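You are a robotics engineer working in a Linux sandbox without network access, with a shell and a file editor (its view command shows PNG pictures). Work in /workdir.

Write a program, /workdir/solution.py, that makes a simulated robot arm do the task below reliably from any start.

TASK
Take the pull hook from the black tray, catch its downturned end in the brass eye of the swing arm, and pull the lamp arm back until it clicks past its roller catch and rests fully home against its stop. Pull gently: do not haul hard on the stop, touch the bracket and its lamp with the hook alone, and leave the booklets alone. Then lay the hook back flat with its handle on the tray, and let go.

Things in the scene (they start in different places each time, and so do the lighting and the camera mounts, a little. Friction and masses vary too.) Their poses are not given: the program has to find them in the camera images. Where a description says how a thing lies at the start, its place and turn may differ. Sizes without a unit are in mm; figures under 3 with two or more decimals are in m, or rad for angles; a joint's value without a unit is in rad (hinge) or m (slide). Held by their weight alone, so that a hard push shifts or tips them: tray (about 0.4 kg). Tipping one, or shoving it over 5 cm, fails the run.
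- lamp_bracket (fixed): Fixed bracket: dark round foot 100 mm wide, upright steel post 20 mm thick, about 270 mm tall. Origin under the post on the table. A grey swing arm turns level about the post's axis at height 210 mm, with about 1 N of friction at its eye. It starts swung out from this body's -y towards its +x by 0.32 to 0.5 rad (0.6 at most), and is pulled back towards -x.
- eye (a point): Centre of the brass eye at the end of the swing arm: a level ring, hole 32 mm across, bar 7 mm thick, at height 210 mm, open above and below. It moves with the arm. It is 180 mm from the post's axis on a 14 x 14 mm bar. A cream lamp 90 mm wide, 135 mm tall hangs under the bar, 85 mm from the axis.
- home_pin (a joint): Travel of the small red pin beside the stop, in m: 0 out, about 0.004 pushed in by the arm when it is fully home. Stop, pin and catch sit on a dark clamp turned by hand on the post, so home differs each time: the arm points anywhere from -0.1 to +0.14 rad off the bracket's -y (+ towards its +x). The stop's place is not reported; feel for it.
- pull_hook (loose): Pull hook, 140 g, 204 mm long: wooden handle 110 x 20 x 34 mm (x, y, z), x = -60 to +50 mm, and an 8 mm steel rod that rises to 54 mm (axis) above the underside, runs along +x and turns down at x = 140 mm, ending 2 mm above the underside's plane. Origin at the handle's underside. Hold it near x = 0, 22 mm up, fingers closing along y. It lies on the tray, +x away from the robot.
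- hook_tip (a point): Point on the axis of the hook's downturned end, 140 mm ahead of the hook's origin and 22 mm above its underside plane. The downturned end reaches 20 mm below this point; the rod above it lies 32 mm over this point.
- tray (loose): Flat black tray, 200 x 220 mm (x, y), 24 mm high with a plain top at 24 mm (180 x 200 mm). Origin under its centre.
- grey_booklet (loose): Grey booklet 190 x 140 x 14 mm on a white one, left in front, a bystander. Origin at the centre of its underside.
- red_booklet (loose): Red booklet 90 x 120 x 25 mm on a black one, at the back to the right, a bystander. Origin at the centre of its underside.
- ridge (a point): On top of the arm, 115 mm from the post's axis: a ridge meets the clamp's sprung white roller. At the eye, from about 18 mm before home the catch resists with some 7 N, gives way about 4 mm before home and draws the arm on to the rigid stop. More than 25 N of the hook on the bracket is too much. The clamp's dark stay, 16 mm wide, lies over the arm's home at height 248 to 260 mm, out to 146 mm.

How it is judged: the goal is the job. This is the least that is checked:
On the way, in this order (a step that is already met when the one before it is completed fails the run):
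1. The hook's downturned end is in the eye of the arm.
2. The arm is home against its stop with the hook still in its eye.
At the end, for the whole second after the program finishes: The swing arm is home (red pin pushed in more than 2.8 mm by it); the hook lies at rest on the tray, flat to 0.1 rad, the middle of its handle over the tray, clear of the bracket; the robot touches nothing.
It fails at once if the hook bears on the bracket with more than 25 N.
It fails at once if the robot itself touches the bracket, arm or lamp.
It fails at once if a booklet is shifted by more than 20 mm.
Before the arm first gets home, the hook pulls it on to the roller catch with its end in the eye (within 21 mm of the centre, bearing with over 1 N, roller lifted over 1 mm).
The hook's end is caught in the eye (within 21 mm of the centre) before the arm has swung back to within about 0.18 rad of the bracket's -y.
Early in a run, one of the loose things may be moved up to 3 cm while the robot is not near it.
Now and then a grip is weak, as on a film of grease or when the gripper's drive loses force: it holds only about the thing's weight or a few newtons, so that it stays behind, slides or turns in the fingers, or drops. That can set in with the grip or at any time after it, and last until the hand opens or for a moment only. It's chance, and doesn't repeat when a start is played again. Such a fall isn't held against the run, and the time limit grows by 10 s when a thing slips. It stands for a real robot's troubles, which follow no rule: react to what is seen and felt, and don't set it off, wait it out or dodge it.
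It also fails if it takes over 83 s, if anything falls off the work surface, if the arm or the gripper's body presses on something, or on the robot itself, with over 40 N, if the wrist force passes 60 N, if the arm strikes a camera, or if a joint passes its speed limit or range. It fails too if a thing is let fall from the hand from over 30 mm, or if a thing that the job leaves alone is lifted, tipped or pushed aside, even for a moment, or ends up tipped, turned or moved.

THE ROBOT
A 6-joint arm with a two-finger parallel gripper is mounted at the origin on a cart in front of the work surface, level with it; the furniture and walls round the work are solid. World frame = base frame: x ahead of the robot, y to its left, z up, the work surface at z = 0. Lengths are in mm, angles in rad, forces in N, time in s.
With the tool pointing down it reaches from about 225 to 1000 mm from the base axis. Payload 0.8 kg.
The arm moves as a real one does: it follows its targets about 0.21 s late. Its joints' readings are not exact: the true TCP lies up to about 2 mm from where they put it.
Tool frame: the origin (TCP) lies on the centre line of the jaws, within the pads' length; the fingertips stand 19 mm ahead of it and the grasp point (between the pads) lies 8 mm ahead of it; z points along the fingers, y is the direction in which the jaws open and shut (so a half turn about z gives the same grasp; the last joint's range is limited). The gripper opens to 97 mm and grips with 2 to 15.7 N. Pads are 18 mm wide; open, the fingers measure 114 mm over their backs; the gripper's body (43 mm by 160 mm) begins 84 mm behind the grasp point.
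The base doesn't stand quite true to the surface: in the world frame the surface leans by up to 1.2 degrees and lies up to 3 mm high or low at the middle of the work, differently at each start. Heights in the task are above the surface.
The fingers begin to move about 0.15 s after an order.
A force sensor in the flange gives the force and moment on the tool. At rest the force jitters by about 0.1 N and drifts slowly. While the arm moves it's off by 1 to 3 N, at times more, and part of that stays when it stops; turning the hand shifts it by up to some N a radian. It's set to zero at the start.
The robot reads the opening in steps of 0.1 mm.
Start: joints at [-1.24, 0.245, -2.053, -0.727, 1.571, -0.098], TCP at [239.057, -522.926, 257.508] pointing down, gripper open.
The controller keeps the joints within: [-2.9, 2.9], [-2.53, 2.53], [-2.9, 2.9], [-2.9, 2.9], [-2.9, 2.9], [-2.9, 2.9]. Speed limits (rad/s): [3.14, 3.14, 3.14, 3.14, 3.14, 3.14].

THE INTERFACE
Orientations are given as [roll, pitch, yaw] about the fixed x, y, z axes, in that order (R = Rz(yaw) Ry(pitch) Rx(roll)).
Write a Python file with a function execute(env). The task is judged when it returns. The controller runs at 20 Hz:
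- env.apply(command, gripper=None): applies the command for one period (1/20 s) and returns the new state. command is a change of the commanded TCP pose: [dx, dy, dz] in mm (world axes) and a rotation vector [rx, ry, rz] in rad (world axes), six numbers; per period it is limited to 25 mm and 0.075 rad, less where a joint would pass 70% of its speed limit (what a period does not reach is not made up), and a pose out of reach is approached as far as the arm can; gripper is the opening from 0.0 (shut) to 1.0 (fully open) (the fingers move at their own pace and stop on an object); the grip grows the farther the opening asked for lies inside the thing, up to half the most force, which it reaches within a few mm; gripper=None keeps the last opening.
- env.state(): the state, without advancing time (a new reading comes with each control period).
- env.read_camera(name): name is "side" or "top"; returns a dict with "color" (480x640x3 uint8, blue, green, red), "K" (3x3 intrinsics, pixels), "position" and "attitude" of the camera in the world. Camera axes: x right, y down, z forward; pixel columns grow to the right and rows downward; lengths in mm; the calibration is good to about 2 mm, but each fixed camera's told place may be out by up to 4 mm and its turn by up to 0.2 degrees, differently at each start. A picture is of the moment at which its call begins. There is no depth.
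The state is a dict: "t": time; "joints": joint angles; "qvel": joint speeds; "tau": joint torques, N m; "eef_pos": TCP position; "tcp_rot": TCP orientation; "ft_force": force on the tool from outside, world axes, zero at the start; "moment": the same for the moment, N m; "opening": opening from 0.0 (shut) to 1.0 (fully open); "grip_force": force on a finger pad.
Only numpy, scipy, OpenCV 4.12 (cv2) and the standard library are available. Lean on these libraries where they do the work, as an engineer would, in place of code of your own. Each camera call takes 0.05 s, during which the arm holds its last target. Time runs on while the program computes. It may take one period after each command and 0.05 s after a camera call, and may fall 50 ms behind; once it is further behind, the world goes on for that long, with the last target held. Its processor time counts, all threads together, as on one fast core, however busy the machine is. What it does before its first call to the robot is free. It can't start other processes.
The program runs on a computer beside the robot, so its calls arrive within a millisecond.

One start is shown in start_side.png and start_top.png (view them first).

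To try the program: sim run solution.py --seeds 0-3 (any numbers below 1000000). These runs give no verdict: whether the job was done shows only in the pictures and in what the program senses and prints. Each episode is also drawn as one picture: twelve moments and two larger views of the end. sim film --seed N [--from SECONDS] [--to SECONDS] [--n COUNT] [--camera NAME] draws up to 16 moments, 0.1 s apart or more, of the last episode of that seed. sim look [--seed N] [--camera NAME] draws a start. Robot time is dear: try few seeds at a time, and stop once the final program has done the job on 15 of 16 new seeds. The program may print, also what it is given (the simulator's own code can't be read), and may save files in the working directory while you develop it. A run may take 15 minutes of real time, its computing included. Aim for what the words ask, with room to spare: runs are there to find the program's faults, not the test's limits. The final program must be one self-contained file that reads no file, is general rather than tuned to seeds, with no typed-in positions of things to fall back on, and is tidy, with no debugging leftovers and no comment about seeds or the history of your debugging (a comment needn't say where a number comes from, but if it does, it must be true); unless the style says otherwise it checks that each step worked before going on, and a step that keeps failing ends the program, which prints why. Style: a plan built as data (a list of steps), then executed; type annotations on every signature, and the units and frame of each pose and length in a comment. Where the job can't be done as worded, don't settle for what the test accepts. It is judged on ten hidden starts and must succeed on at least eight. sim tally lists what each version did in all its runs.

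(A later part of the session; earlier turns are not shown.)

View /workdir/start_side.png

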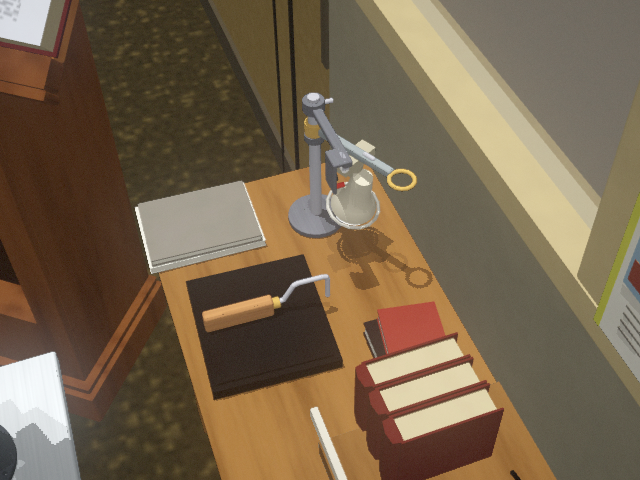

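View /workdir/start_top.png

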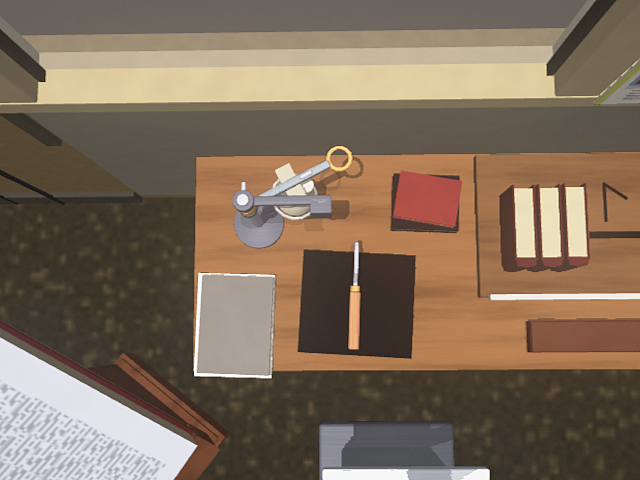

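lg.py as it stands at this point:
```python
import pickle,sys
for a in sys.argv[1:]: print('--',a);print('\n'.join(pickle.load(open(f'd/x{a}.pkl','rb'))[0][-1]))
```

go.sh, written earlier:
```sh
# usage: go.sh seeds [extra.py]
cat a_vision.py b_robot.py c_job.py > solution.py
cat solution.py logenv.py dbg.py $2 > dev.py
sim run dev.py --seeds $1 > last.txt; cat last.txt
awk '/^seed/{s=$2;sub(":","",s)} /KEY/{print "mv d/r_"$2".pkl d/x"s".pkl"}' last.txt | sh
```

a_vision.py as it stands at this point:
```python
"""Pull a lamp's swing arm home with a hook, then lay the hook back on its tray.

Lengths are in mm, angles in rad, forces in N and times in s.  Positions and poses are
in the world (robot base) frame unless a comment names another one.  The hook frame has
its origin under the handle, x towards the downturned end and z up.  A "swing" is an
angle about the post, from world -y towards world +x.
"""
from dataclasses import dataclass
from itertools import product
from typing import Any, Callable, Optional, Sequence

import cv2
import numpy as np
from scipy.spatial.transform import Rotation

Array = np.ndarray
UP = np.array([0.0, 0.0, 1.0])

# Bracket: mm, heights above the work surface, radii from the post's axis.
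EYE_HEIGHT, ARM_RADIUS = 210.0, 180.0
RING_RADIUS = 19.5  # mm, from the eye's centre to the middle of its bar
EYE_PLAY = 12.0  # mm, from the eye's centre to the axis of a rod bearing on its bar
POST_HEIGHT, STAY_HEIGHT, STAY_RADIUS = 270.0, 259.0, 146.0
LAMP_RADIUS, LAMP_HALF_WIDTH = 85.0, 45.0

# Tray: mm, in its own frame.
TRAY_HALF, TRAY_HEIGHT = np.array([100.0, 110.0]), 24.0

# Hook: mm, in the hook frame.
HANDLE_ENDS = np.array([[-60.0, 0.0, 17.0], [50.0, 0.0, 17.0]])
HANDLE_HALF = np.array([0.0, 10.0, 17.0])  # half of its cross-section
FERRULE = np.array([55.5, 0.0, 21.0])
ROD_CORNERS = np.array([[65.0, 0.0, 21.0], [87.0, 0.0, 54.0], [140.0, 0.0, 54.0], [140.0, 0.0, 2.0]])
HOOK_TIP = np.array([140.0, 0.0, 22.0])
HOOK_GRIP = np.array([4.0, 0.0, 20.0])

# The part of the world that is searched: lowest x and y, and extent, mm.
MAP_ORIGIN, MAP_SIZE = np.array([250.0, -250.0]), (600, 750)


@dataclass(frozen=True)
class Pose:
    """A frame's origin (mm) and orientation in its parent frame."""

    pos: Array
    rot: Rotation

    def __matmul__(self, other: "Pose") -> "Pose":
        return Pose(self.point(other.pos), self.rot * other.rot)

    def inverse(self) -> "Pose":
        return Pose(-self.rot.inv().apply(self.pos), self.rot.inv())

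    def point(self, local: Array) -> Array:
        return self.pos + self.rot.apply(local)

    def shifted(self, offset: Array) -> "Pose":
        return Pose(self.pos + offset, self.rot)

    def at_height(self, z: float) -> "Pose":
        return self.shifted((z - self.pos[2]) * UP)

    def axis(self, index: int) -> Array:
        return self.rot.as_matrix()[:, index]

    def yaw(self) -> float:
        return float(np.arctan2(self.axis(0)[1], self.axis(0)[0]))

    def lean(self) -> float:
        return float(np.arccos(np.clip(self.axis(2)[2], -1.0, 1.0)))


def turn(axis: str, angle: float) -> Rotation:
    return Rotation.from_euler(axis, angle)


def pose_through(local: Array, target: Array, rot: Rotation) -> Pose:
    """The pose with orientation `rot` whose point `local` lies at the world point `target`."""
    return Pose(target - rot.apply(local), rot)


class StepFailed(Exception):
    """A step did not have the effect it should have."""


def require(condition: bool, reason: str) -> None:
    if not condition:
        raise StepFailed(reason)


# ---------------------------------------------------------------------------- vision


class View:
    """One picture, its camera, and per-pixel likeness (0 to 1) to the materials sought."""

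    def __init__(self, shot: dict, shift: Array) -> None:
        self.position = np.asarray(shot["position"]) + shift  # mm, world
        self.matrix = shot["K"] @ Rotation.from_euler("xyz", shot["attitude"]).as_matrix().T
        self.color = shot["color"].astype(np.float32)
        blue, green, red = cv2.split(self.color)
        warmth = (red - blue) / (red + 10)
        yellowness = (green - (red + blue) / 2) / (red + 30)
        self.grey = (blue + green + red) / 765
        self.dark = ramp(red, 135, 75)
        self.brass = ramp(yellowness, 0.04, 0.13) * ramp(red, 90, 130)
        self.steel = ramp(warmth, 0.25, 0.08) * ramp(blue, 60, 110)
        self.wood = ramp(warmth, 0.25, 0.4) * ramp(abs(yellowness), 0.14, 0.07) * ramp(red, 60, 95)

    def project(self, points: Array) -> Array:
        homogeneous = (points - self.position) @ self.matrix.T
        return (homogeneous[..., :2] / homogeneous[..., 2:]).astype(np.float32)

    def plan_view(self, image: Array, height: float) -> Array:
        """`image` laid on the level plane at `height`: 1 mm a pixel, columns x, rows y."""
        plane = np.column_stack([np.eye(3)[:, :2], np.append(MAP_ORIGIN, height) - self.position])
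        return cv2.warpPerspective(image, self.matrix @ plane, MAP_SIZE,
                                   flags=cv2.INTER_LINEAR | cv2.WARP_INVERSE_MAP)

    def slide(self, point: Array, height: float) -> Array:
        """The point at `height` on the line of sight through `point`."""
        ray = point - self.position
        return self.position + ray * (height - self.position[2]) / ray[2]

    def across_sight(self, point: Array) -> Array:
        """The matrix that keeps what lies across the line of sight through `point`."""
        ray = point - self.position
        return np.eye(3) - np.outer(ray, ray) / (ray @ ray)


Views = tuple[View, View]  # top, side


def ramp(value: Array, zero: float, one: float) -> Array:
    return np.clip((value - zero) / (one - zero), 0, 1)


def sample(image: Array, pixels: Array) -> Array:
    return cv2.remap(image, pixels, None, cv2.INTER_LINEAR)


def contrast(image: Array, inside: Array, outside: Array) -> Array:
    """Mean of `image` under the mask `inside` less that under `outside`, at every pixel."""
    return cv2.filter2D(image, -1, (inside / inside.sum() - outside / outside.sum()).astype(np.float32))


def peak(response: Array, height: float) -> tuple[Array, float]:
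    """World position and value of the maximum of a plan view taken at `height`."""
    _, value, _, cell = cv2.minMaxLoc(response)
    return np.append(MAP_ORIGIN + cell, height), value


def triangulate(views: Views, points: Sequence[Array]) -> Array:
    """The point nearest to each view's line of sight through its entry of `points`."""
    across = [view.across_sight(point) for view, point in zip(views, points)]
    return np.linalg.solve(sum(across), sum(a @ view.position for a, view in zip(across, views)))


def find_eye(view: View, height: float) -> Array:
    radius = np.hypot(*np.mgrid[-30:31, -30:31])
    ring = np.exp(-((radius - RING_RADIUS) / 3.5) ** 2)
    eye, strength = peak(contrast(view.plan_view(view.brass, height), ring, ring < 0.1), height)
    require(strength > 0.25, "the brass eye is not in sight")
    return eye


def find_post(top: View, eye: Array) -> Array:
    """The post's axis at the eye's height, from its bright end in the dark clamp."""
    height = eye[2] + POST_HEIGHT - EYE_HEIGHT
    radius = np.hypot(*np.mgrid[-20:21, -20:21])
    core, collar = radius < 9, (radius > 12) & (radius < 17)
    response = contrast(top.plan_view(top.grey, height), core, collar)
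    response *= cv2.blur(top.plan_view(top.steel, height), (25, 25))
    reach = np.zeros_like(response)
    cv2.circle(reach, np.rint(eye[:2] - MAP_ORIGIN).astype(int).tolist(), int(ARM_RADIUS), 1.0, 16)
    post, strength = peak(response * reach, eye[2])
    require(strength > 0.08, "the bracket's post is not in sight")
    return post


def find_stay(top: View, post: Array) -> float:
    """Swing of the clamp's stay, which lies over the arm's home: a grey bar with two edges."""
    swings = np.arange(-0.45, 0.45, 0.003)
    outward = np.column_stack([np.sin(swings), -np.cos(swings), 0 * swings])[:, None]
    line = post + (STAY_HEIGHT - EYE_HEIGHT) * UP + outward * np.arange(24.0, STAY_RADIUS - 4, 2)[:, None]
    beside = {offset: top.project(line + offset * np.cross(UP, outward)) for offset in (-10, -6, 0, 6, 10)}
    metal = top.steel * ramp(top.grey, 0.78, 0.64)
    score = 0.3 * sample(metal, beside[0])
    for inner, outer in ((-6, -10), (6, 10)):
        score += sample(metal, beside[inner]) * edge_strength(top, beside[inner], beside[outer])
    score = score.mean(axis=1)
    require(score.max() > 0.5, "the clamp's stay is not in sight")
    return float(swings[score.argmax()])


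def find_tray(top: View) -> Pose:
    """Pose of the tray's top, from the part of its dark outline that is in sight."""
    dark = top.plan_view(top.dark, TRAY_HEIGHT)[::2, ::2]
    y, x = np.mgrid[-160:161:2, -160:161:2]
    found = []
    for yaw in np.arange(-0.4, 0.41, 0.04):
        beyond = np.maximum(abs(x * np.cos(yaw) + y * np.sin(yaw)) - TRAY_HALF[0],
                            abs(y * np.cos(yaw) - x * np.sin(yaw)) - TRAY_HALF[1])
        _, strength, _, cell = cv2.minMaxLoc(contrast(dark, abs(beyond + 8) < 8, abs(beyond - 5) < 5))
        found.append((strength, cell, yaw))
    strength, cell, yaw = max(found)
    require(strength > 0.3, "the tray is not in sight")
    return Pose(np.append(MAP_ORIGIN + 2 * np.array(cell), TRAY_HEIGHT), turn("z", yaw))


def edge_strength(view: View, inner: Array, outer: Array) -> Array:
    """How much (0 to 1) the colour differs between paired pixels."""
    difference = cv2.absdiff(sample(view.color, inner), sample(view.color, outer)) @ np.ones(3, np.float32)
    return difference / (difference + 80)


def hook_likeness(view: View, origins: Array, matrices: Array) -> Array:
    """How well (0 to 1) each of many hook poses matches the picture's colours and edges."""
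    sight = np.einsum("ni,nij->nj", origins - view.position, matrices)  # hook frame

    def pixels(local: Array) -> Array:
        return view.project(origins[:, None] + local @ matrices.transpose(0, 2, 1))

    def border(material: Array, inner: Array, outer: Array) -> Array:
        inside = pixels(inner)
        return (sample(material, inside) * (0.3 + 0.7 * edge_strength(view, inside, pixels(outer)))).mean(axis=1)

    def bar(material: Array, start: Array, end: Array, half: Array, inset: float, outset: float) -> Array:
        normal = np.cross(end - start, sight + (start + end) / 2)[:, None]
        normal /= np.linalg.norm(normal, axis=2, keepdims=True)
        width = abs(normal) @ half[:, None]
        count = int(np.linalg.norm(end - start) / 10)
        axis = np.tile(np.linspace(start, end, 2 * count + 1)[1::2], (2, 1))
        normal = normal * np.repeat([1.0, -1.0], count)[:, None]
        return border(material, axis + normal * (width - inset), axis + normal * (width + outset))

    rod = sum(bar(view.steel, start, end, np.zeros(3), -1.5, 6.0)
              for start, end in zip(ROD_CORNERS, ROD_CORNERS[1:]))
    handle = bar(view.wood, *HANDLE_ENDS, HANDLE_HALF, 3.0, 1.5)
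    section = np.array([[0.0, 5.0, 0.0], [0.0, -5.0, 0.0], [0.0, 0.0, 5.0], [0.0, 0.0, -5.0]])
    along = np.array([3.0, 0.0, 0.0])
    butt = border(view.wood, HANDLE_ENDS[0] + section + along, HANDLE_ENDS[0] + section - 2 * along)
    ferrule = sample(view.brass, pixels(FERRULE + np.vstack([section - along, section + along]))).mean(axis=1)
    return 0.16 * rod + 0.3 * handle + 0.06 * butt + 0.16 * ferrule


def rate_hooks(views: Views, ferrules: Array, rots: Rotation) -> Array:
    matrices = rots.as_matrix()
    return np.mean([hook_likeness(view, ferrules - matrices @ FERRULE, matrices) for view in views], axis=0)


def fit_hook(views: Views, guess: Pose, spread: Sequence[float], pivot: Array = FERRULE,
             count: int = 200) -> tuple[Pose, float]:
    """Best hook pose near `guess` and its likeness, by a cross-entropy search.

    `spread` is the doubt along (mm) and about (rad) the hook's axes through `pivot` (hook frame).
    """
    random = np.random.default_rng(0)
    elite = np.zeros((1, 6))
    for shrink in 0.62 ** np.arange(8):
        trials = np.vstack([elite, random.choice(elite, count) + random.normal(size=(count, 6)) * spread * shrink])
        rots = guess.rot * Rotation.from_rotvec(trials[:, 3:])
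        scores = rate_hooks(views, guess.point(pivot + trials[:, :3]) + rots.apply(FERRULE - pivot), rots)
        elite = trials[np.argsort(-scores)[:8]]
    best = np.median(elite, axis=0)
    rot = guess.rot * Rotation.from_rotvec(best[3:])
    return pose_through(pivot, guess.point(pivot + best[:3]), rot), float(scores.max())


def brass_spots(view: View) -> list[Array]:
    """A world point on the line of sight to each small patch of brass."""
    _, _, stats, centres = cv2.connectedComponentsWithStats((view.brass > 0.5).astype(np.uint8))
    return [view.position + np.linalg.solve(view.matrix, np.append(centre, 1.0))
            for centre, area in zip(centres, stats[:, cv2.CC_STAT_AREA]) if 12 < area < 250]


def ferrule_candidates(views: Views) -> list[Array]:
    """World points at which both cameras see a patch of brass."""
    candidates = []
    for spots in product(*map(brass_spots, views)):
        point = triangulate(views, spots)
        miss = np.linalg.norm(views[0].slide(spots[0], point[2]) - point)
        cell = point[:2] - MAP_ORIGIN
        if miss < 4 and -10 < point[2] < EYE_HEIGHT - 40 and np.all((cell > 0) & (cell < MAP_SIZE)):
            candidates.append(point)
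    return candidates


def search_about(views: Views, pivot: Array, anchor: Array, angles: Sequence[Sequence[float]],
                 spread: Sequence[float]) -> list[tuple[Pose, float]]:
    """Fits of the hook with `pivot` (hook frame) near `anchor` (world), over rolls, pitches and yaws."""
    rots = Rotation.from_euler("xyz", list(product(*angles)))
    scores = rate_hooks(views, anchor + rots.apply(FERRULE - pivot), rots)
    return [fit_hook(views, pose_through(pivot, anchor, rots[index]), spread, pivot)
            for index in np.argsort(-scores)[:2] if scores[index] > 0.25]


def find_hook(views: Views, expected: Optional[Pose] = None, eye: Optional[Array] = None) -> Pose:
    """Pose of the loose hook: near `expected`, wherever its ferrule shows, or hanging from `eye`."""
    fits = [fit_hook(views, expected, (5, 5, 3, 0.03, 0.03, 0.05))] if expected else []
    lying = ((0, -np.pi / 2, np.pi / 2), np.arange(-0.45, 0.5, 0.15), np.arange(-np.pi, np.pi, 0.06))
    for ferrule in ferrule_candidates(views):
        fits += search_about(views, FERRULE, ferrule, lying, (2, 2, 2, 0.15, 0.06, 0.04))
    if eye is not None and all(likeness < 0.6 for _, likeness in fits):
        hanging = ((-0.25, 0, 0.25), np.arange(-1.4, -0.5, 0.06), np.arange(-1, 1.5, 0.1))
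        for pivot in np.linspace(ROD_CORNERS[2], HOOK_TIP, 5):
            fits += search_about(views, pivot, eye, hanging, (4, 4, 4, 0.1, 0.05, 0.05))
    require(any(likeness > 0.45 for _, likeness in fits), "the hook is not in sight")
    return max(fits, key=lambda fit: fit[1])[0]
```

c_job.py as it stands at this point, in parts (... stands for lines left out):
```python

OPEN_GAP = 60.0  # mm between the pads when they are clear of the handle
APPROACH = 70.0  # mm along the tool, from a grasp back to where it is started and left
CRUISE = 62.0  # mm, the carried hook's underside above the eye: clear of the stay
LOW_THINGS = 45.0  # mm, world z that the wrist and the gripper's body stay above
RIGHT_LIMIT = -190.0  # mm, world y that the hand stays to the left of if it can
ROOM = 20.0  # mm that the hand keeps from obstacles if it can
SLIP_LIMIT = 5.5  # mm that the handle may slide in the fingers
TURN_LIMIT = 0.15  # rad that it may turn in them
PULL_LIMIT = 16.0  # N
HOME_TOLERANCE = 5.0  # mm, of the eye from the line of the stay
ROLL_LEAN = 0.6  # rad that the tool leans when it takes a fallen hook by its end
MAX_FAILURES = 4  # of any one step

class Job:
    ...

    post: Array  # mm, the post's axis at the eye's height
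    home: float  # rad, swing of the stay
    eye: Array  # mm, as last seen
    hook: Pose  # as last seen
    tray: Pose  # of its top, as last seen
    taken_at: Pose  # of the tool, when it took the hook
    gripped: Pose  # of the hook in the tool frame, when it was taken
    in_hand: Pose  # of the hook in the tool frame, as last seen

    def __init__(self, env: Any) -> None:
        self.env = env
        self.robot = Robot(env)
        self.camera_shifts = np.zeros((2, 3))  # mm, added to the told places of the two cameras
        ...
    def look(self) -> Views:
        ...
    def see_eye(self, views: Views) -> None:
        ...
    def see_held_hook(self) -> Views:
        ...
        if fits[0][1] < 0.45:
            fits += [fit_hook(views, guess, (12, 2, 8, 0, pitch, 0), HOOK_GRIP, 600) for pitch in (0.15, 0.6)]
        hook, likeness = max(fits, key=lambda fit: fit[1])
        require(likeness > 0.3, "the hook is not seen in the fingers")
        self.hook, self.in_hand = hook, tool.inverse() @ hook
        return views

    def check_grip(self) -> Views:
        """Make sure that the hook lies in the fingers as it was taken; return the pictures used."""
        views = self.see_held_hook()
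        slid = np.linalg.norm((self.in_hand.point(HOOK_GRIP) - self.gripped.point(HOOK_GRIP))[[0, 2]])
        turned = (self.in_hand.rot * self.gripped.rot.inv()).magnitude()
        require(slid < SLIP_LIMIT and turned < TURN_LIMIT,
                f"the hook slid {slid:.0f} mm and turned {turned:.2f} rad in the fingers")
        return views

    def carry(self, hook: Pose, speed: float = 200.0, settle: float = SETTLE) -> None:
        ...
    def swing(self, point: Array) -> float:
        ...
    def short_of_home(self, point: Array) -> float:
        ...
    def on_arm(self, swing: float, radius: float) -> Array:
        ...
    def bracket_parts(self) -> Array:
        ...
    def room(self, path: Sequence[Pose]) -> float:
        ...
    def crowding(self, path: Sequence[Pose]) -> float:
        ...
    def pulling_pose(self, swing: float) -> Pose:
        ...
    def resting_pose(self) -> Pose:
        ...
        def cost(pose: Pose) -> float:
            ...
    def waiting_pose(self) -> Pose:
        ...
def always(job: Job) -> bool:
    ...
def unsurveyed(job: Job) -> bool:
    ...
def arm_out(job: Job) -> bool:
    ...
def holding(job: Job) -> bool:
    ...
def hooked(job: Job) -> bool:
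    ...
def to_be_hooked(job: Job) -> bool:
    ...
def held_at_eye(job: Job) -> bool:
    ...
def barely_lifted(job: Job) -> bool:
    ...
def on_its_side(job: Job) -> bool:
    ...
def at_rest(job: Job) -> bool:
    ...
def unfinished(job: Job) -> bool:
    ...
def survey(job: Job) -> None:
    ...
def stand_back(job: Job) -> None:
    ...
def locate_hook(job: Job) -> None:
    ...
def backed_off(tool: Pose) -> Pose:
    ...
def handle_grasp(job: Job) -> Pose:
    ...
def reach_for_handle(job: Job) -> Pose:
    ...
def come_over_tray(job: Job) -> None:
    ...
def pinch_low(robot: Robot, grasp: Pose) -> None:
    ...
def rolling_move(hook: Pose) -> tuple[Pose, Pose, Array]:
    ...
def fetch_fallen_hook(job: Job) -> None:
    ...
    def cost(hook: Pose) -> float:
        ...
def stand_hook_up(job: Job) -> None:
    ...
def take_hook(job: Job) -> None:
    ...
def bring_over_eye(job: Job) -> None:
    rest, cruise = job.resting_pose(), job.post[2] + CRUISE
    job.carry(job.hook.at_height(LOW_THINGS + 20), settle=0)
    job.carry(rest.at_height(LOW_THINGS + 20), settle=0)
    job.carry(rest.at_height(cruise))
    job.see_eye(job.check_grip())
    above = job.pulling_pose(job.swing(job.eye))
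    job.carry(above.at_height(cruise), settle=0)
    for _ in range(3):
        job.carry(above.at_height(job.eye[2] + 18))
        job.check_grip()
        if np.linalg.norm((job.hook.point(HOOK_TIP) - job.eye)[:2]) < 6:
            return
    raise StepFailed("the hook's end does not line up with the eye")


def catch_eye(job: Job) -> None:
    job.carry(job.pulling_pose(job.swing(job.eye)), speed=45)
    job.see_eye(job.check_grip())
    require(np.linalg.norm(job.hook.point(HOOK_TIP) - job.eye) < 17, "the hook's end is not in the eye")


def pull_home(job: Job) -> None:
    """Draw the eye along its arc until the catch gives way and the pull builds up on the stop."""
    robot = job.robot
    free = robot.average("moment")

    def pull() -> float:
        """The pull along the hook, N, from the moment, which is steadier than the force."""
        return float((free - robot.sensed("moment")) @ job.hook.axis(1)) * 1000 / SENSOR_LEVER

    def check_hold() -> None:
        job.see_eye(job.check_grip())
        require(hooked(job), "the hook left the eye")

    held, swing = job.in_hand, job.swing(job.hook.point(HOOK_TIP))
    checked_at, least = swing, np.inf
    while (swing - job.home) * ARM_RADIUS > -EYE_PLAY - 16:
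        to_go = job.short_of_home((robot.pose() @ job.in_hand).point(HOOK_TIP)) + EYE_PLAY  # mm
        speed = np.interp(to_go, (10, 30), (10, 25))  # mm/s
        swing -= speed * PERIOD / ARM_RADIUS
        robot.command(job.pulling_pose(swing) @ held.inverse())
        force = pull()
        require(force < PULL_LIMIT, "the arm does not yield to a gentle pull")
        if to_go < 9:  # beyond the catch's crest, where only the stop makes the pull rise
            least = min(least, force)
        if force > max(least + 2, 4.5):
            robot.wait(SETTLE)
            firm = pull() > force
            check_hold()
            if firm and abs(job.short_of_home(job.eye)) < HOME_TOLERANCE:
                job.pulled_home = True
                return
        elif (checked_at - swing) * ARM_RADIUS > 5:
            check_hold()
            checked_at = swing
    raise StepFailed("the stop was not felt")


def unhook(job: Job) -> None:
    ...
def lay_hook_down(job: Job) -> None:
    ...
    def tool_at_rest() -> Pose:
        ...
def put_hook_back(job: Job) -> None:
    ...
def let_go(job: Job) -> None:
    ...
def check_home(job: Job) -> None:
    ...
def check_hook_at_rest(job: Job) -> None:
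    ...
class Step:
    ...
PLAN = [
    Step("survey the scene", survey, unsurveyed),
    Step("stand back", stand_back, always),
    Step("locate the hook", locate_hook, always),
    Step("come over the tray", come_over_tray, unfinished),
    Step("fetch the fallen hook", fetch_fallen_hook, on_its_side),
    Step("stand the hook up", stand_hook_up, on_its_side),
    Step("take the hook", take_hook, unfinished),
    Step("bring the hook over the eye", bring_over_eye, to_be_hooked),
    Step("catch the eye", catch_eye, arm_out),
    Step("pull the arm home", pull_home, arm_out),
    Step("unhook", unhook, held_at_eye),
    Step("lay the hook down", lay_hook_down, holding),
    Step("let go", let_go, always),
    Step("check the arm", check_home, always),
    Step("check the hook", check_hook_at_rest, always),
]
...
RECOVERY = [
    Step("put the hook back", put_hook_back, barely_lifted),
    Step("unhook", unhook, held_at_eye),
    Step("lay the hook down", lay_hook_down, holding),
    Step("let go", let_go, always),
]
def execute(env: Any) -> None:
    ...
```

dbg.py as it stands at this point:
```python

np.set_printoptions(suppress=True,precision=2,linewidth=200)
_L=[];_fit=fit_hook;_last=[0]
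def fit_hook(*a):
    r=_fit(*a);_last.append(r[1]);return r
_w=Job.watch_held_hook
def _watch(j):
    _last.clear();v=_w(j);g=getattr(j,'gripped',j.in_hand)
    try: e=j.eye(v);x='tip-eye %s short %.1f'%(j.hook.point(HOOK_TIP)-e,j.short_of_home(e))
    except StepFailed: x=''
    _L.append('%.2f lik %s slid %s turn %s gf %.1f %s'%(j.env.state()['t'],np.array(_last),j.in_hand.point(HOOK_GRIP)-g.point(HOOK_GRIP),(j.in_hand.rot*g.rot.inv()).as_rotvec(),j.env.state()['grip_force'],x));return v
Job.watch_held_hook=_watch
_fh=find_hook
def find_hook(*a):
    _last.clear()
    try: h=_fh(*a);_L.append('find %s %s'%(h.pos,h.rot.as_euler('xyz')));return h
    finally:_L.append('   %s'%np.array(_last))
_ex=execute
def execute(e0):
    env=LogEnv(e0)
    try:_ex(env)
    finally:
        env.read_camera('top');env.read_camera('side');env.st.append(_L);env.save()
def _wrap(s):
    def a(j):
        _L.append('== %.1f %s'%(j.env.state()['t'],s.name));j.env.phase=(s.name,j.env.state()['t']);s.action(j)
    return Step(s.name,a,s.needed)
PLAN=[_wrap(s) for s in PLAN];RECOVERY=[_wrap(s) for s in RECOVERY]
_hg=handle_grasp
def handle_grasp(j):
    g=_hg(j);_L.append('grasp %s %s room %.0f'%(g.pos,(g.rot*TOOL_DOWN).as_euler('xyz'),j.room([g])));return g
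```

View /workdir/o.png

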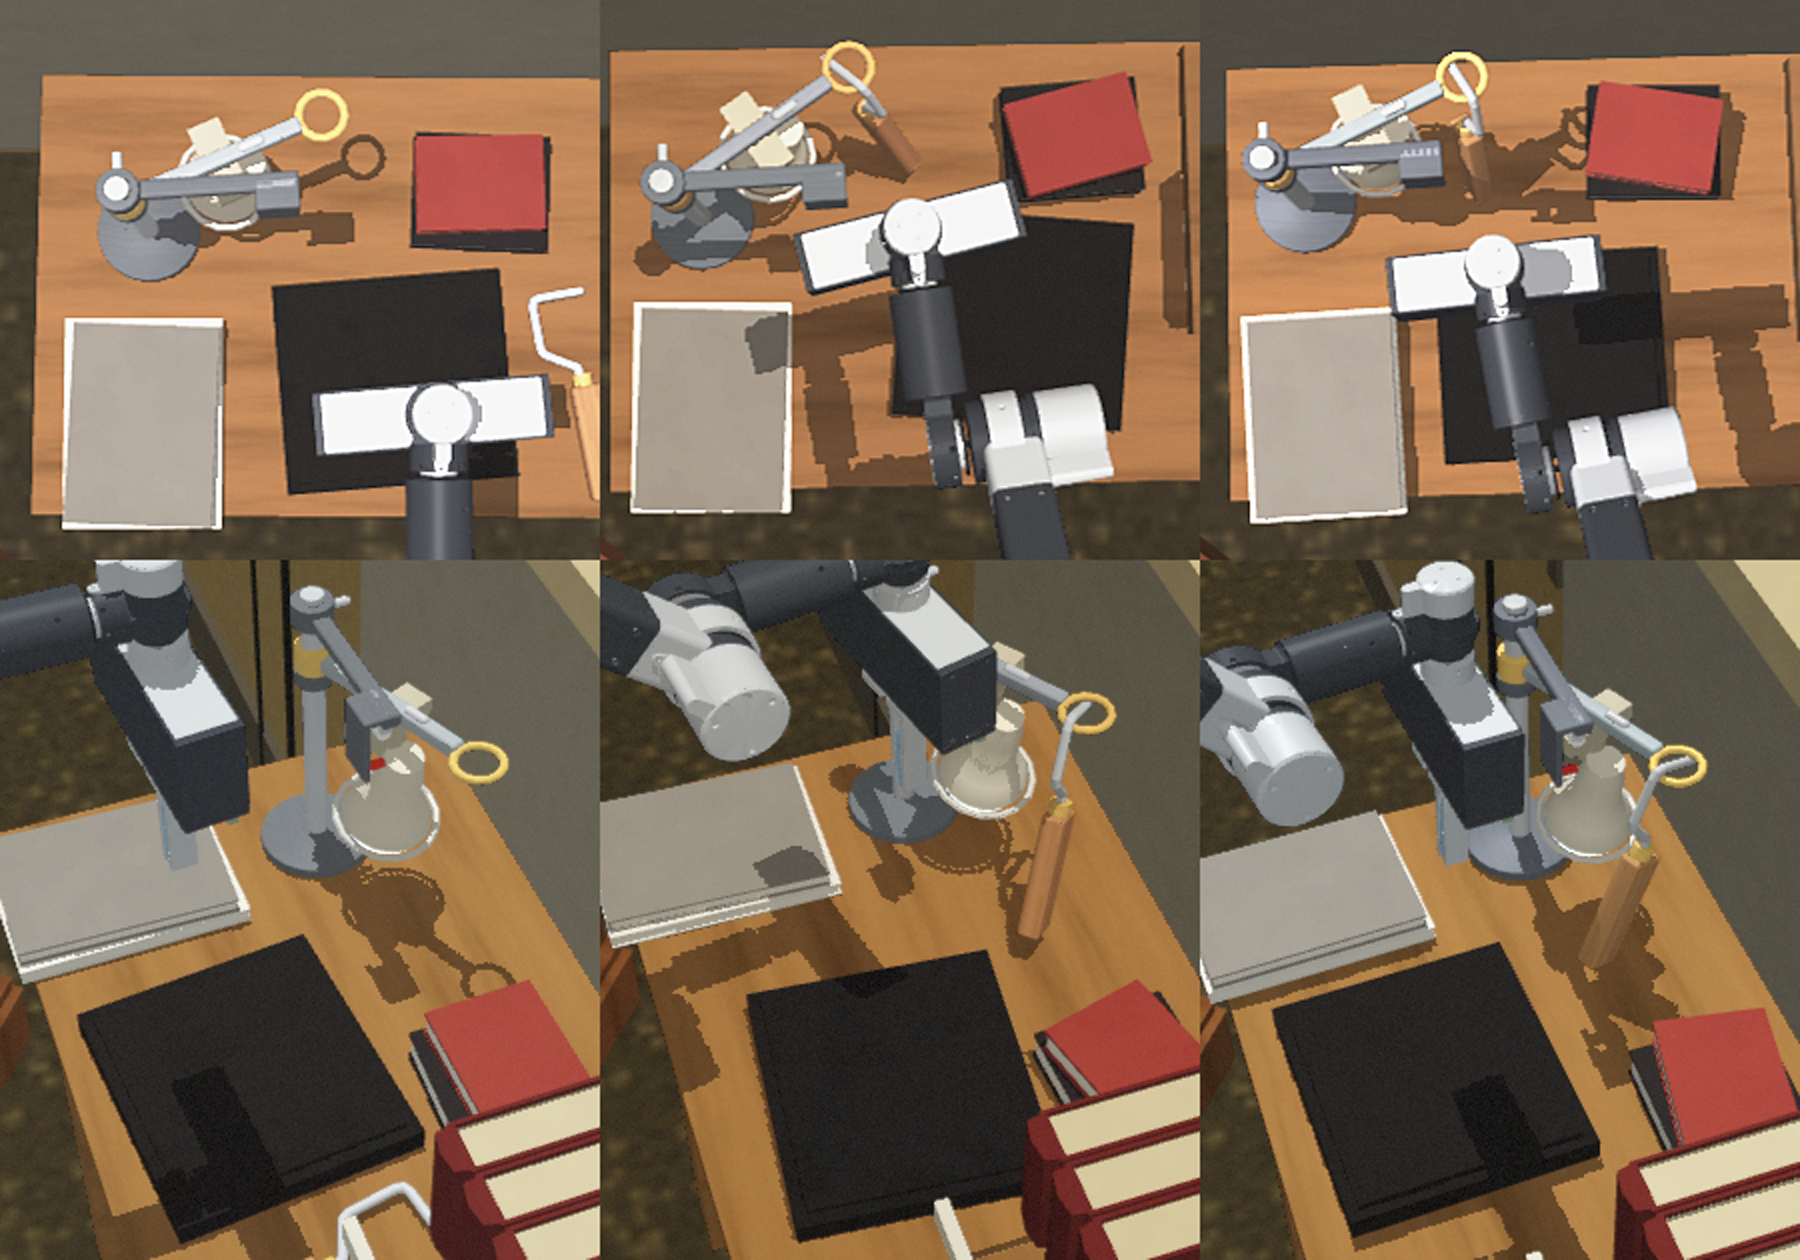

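```bash
cd /workdir; sed -i 's/watch_held_hook/see_held_hook/g; s/e=j.eye(v)/e=find_eye(v[0],j.post[2])/' dbg.py
python3 - <<'E'
s=open('a_vision.py').read()
if 'Counter' not in s: s=s.replace("from dataclasses","from collections import Counter\nfrom dataclasses")
open('a_vision.py','w').write(s)
s=open('c_job.py').read()
s=s.replace("SLIP_LIMIT = 5.5  # mm that the handle may slide in the fingers","CARRY_SLIP, PULL_SLIP = 7.5, 5.0  # mm that the handle may slide in the fingers when carried, when pulled")
s=s.replace('''    def check_grip(self) -> Views:
        """Make sure that the hook lies in the fingers as it was taken; return the pictures used."""''','''    def check_grip(self, slip_limit: float = CARRY_SLIP) -> Views:
        """Make sure that the hook has not slid (mm) or turned in the fingers; return the pictures used."""''')
s=s.replace("slid < SLIP_LIMIT","slid < slip_limit")
s=s.replace('''        job.see_eye(job.check_grip())
        require(hooked''','''        job.see_eye(job.check_grip(PULL_SLIP))
        require(hooked''')
s=s.replace("held, swing = job.in_hand,","job.gripped, swing = job.in_hand,").replace("held.inverse()","job.gripped.inverse()")
s=s.replace("gripped: Pose  # of the hook in the tool frame, when it was taken","gripped: Pose  # of the hook in the tool frame, from which slip is measured")
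open('c_job.py','w').write(s)
E
sh go.sh 0-2 drop.py; python3 lg.py 0 1 2 | awk '/^==/{p=($3=="pull")} !(p&&/lik/)'
```

```text
seed 0: ran (21.17 s, 1.27 s of it while the program computed)
  peaks (forces smoothed over 0.04 s; joint_speed as a share of its limit): {'wrist_N': 3.67, 'joint_speed': 0.31}
  printed:
    11.7 s: could not bring the hook over the eye: the hook fell from the fingers
    14.7 s: could not locate the hook: the hook is not in sight
    16.3 s: could not locate the hook: the hook is not in sight
    18.0 s: could not locate the hook: the hook is not in sight
    19.6 s: could not locate the hook: the hook is not in sight
    Giving up: 'locate the hook' keeps failing.
    KEY 433.433
seed 1: ran (68.6 s, 4.7 s of it while the program computed)
  peaks (forces smoothed over 0.04 s; joint_speed as a share of its limit): {'wrist_N': 10.54, 'joint_speed': 0.35}
  printed:
    14.6 s: could not catch the eye: the hook fell from the fingers
    27.9 s: could not take the hook: the hook slid 9 mm and turned 0.13 rad in the fingers
    Done: the arm is home and the hook lies on the tray.
    KEY 459.191
seed 2: ran (80.32 s, 6.32 s of it while the program computed)
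  peaks (forces smoothed over 0.04 s; joint_speed as a share of its limit): {'wrist_N': 16.04, 'joint_speed': 0.59}
  printed:
    18.5 s: could not pull the arm home: the hook fell from the fingers
    34.0 s: could not take the hook: the hook slid 20 mm and turned 0.03 rad in the fingers
    38.6 s: could not lay the hook down: the hand met an obstacle
    43.7 s: could not lay the hook down: the tray was not felt under the hook
    Done: the arm is home and the hook lies on the tray.
    KEY 414.506
seed 0 drawn, picture: /workdir/pics/film_39_0.png
seed 1 drawn, picture: /workdir/pics/film_39_1.png
seed 2 drawn, picture: /workdir/pics/film_39_2.png
3 run
-- 0
== 0.0 survey the scene
find [444.82  34.06  26.22] [-0.01 -0.01 -0.21]
   [0.85 0.85]
== 0.5 stand back
== 3.1 locate the hook
find [444.87  34.17  23.75] [-0.01 -0.01 -0.21]
   [0.85 0.85 0.85]
== 3.4 come over the tray
== 4.6 take the hook
grasp [448.7   33.63  51.78] [-0.    0.   -0.21] room 73
find [445.65  35.34  21.91] [-0.02 -0.02 -0.22]
   [0.75 0.75 0.75]
grasp [449.21  34.95  49.99] [ 0.    0.   -0.22] room 71
7.46 lik [0.73] slid [0. 0. 0.] turn [0. 0. 0.] gf 7.8 tip-eye [-102.71 -129.61 -162.55] short 61.6
8.46 lik [0.73] slid [-0.27 -0.13  0.14] turn [ 0. -0.  0.] gf 7.8 tip-eye [-103.71 -129.14 -149.05] short 61.6
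== 8.5 bring the hook over the eye
== 11.7 let go
== 13.5 stand back
== 14.5 locate the hook
   [0.04 0.32]
== 14.7 let go
== 16.0 stand back
== 16.1 locate the hook
   [0.04 0.32]
== 16.3 let go
== 17.6 stand back
== 17.7 locate the hook
   [0.04 0.32]
== 18.0 let go
== 19.3 stand back
== 19.4 locate the hook
   [0.04 0.32]
-- 1
== 0.0 survey the scene
find [472.22  41.    17.89] [-0.03  0.01  0.07]
   [0.8 0.8]
== 0.5 stand back
== 2.9 locate the hook
find [472.09  40.98  24.12] [-0.03  0.01  0.07]
   [0.8 0.8 0.8]
== 3.2 come over the tray
== 4.4 take the hook
grasp [476.31  41.91  52.05] [0.   0.   0.07] room 73
find [472.58  41.93  22.75] [-0.02  0.    0.07]
   [0.66 0.66 0.66]
grasp [476.55  42.68  50.74] [-0.    0.    0.07] room 72
7.18 lik [0.6] slid [0. 0. 0.] turn [0. 0. 0.] gf 7.8 tip-eye [ -67.27 -105.17 -164.16] short 67.0
8.18 lik [0.6] slid [-0.03  0.19 -1.09] turn [ 0.    0.01 -0.  ] gf 7.8 tip-eye [ -68.14 -105.38 -147.84] short 67.0
== 8.2 bring the hook over the eye
10.68 lik [0.61] slid [-1.31  0.14 -3.84] turn [-0.    0.02 -0.  ] gf 7.8 tip-eye [ -83.8  -141.19   86.63] short 67.0
12.63 lik [0.5] slid [ 1.23 -0.54 -1.81] turn [ 0.    0.01 -0.  ] gf 7.8 tip-eye [ 2.27  2.05 38.86] short 67.0
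== 12.6 catch the eye
== 14.6 let go
== 16.4 stand back
== 17.7 locate the hook
find [672.83 155.11  67.15] [-0.02 -1.09  0.66]
   [0.28 0.5  0.56 0.51 0.58 0.56 0.56 0.59 0.59 0.58 0.57]
find [672.6  152.35  68.62] [-0.06 -1.08  0.67]
   [0.58 0.57 0.48 0.54 0.57 0.53 0.58 0.58 0.58 0.57 0.57]
== 18.8 come over the tray
== 20.0 take the hook
grasp [655.74 139.67  87.45] [-0.   -0.75  0.81] room 30
find [671.93 154.23  67.66] [-0.03 -1.07  0.64]
   [0.54 0.44 0.47 0.49 0.49 0.54 0.54 0.54 0.53 0.52 0.53]
grasp [655.28 141.43  86.6 ] [-0.   -0.75  0.81] room 29
26.79 lik [0.36 0.37 0.37] slid [-30.01   8.07  -1.98] turn [-0.   0.1  0. ] gf 7.7 tip-eye [-19.35 -25.25 -23.23] short 96.4
27.95 lik [0.37 0.37 0.37] slid [ 1.85 -0.79  8.46] turn [ 0.    0.13 -0.  ] gf 7.7 tip-eye [-18.32 -24.43   2.57] short 96.9
== 27.9 unhook
29.57 lik [0.34 0.34 0.34] slid [11.17  1.35  4.84] turn [-0.   -0.06 -0.  ] gf 7.7 tip-eye [-13.29 -21.03  56.9 ] short 96.4
== 29.6 lay the hook down
31.47 lik [0.33 0.57 0.57] slid [34.03 -7.31  4.19] turn [-0.    0.35 -0.  ] gf 7.7 tip-eye [-119.67 -148.44  150.16] short 96.4
== 35.1 let go
== 36.9 stand back
== 38.0 locate the hook
find [458.41  30.35  24.41] [-0.03  0.01 -0.08]
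   [0.45 0.8  0.8 ]
find [458.65  30.61  24.12] [-0.03  0.01 -0.08]
   [0.8 0.8 0.8]
== 38.5 come over the tray
== 39.4 take the hook
grasp [462.83  30.8   52.08] [-0.    0.   -0.08] room 73
find [458.92  31.38  22.62] [-0.03 -0.   -0.09]
   [0.69 0.69 0.69]
grasp [462.86  31.56  50.63] [ 0.    0.   -0.09] room 72
42.02 lik [0.64] slid [30.71 -7.89  1.09] turn [ 0.  -0.1 -0. ] gf 7.8 tip-eye [-105.8  -151.56 -162.32] short 96.4
43.02 lik [0.65] slid [-0.07 -0.13 -0.12] turn [-0. -0.  0.] gf 7.8 tip-eye [-106.69 -151.36 -148.43] short 96.4
== 43.0 bring the hook over the eye
45.33 lik [0.62] slid [-0.3  -0.16 -2.58] turn [ 0.  0. -0.] gf 7.8 tip-eye [-108.04 -155.13   86.6 ] short 96.4
47.55 lik [0.45 0.45 0.45] slid [ 2.36 -0.59 -0.65] turn [ 0. -0. -0.] gf 7.8 tip-eye [ 2.15  1.95 39.39] short 96.4
== 47.5 catch the eye
48.98 lik [0.45 0.45 0.45] slid [ 2.89 -0.52 -1.47] turn [ 0. -0. -0.] gf 7.8 tip-eye [-0.33  2.22  4.42] short 96.4
== 49.0 pull the arm home
== 57.2 unhook
59.22 lik [0.59] slid [-1.24  0.14 -0.62] turn [-0.   -0.03 -0.  ] gf 7.8 tip-eye [-2.71  0.32 79.37] short -0.6
== 59.2 lay the hook down
60.62 lik [0.6] slid [-1.94  0.58 -0.56] turn [-0.   -0.03 -0.  ] gf 7.8 tip-eye [ -17.31 -120.13   79.42] short -0.6
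== 64.2 let go
== 66.0 check the arm
== 66.1 check the hook
find [458.26  31.15  21.81] [-0.04 -0.01 -0.1 ]
   [0.7 0.7 0.7]
-- 2
== 0.0 survey the scene
find [442.47  77.97  27.18] [ 0.02 -0.02  0.13]
   [0.84 0.84]
== 0.5 stand back
== 3.2 locate the hook
find [442.48  77.77  24.33] [ 0.02 -0.02  0.13]
   [0.84 0.84 0.84]
== 3.5 come over the tray
== 4.6 take the hook
grasp [446.19  77.89  52.38] [-0.    0.    0.13] room 73
find [442.92  79.26  22.15] [ 0.02 -0.04  0.12]
   [0.68 0.68 0.68]
grasp [446.22  79.32  50.27] [-0.    0.    0.12] room 71
7.48 lik [0.61] slid [0. 0. 0.] turn [0. 0. 0.] gf 7.8 tip-eye [-116.43  -67.51 -164.65] short 62.4
8.48 lik [0.6] slid [-0.13  0.22 -0.4 ] turn [ 0. -0. -0.] gf 7.8 tip-eye [-117.35  -67.65 -150.28] short 62.4
== 8.5 bring the hook over the eye
10.93 lik [0.65] slid [-0.49  0.27 -0.32] turn [ 0.    0.01 -0.  ] gf 7.8 tip-eye [-123.67  -66.41   84.26] short 62.4
12.88 lik [0.46] slid [-0.75  0.08 -0.22] turn [-0.   -0.02 -0.  ] gf 7.8 tip-eye [-0.59 -0.85 38.95] short 63.3
== 12.9 catch the eye
14.35 lik [0.44 0.44 0.44] slid [-0.76  0.2  -0.15] turn [ 0.  0. -0.] gf 7.8 tip-eye [ 0.25 -0.55  6.06] short 62.4
== 14.3 pull the arm home
== 18.5 let go
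== 20.2 stand back
== 21.5 locate the hook
find [674.67 154.61  74.75] [-0.04 -1.11  0.47]
   [0.25 0.51 0.51 0.61 0.58 0.61 0.61 0.61 0.61 0.61 0.6 ]
find [685.18 154.26  70.89] [-0.12 -1.19  0.58]
   [0.62]
find [683.66 149.48  73.05] [-0.17 -1.16  0.67]
   [0.62]
find [678.36 149.28  75.03] [-0.12 -1.12  0.59]
   [0.63]
find [675.88 157.88  74.67] [ 0.01 -1.15  0.44]
   [0.61]
find [668.82 162.91  76.21] [ 0.13 -1.1   0.33]
   [0.6]
find [670.16 165.11  73.83] [ 0.14 -1.11  0.32]
   [0.6]
== 22.7 come over the tray
== 23.9 take the hook
grasp [651.6  154.16  92.14] [ 0.   -0.75  0.65] room 23
find [672.86 154.88  74.66] [-0.01 -1.1   0.46]
   [0.59 0.49 0.52 0.57 0.57 0.59 0.59 0.59 0.59 0.59 0.58]
grasp [653.49 145.59  93.12] [-0.   -0.75  0.45] room 19
find [679.   160.23  70.95] [ 0.01 -1.16  0.44]
   [0.59 0.47 0.52 0.52 0.56 0.59 0.58 0.59 0.59 0.59 0.58]
grasp [659.65 149.48  88.43] [-0.   -0.75  0.65] room 25
find [677.64 157.91  73.54] [-0.   -1.17  0.44]
   [0.58 0.46 0.46 0.53 0.52 0.57 0.58 0.58 0.58 0.58 0.57]
grasp [657.98 147.59  90.91] [-0.   -0.75  0.64] room 26
32.81 lik [0.27 0.29 0.36] slid [-3.58 -1.59 16.05] turn [ 0.    2.15 -0.  ] gf 7.4 tip-eye [-136.52 -106.23  117.52] short 71.9
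33.98 lik [0.36 0.37 0.37] slid [ 5.66 -0.51 18.94] turn [-0.   -0.03 -0.  ] gf 7.4 tip-eye [-135.61 -104.9   115.19] short 71.9
== 34.0 lay the hook down
35.76 lik [0.34 0.37 0.39] slid [21.68  5.93 24.11] turn [-0.    0.71 -0.  ] gf 7.4 tip-eye [-383.93  -79.83    6.99] short 71.0
== 38.6 lay the hook down
39.77 lik [0.2  0.26 0.36] slid [1.79 2.91 7.22] turn [-0.   -2.54  0.  ] gf 7.9 tip-eye [-142.44  -70.67 -238.1 ] short 71.0
== 43.7 lay the hook down
45.44 lik [0.36 0.63 0.63] slid [ -0.65   0.94 -22.99] turn [-0.   -2.27  0.  ] gf 7.8 tip-eye [-142.71  -64.43 -120.29] short 71.0
== 47.9 let go
== 49.7 stand back
== 50.7 locate the hook
find [434.01  91.94  24.43] [ 0.01 -0.01  0.05]
   [0.46 0.83 0.83]
find [434.08  91.86  24.41] [ 0.01 -0.01  0.05]
   [0.83 0.83 0.83]
== 51.2 come over the tray
== 52.1 take the hook
grasp [437.87  91.87  52.45] [-0.    0.    0.05] room 73
find [434.97  93.91  21.81] [ 0.02 -0.03  0.03]
   [0.69 0.69 0.69]
grasp [438.32  93.71  49.93] [-0.    0.    0.03] room 71
54.73 lik [0.67] slid [  4.6    0.98 -15.96] turn [-0.   -2.15  0.  ] gf 7.8 tip-eye [-130.94  -66.77 -164.17] short 71.0
55.73 lik [0.67] slid [ 0.27 -0.1  -0.53] turn [-0. -0. -0.] gf 7.8 tip-eye [-131.42  -66.8  -150.07] short 71.0
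== 55.7 bring the hook over the eye
57.98 lik [0.66] slid [-0.26  0.39  0.11] turn [ 0.  0. -0.] gf 7.8 tip-eye [-132.1   -69.38   83.86] short 71.0
60.15 lik [0.45 0.45 0.45] slid [-1.05  0.8  -0.54] turn [ 0.   -0.02 -0.  ] gf 7.8 tip-eye [-1.11 -1.11 40.75] short 71.9
== 60.1 catch the eye
61.67 lik [0.44 0.44 0.44] slid [-2.17  0.88 -1.13] turn [ 0.    0.01 -0.  ] gf 7.8 tip-eye [-0.94 -1.04  8.75] short 71.0
== 61.7 pull the arm home
== 68.7 unhook
70.62 lik [0.58] slid [ 1.83 -0.75  0.72] turn [ 0.   -0.04  0.  ] gf 7.8 tip-eye [-4.38  1.14 77.49] short -1.5
== 70.6 lay the hook down
71.88 lik [0.66] slid [ 2.49 -0.7   2.14] turn [ 0.   -0.04  0.  ] gf 7.9 tip-eye [-64.21 -49.16  80.98] short -1.5
== 75.7 let go
== 77.5 check the arm
== 77.6 check the hook
find [435.39  93.69  23.64] [ 0.03 -0.01  0.04]
   [0.7 0.7 0.7]
```

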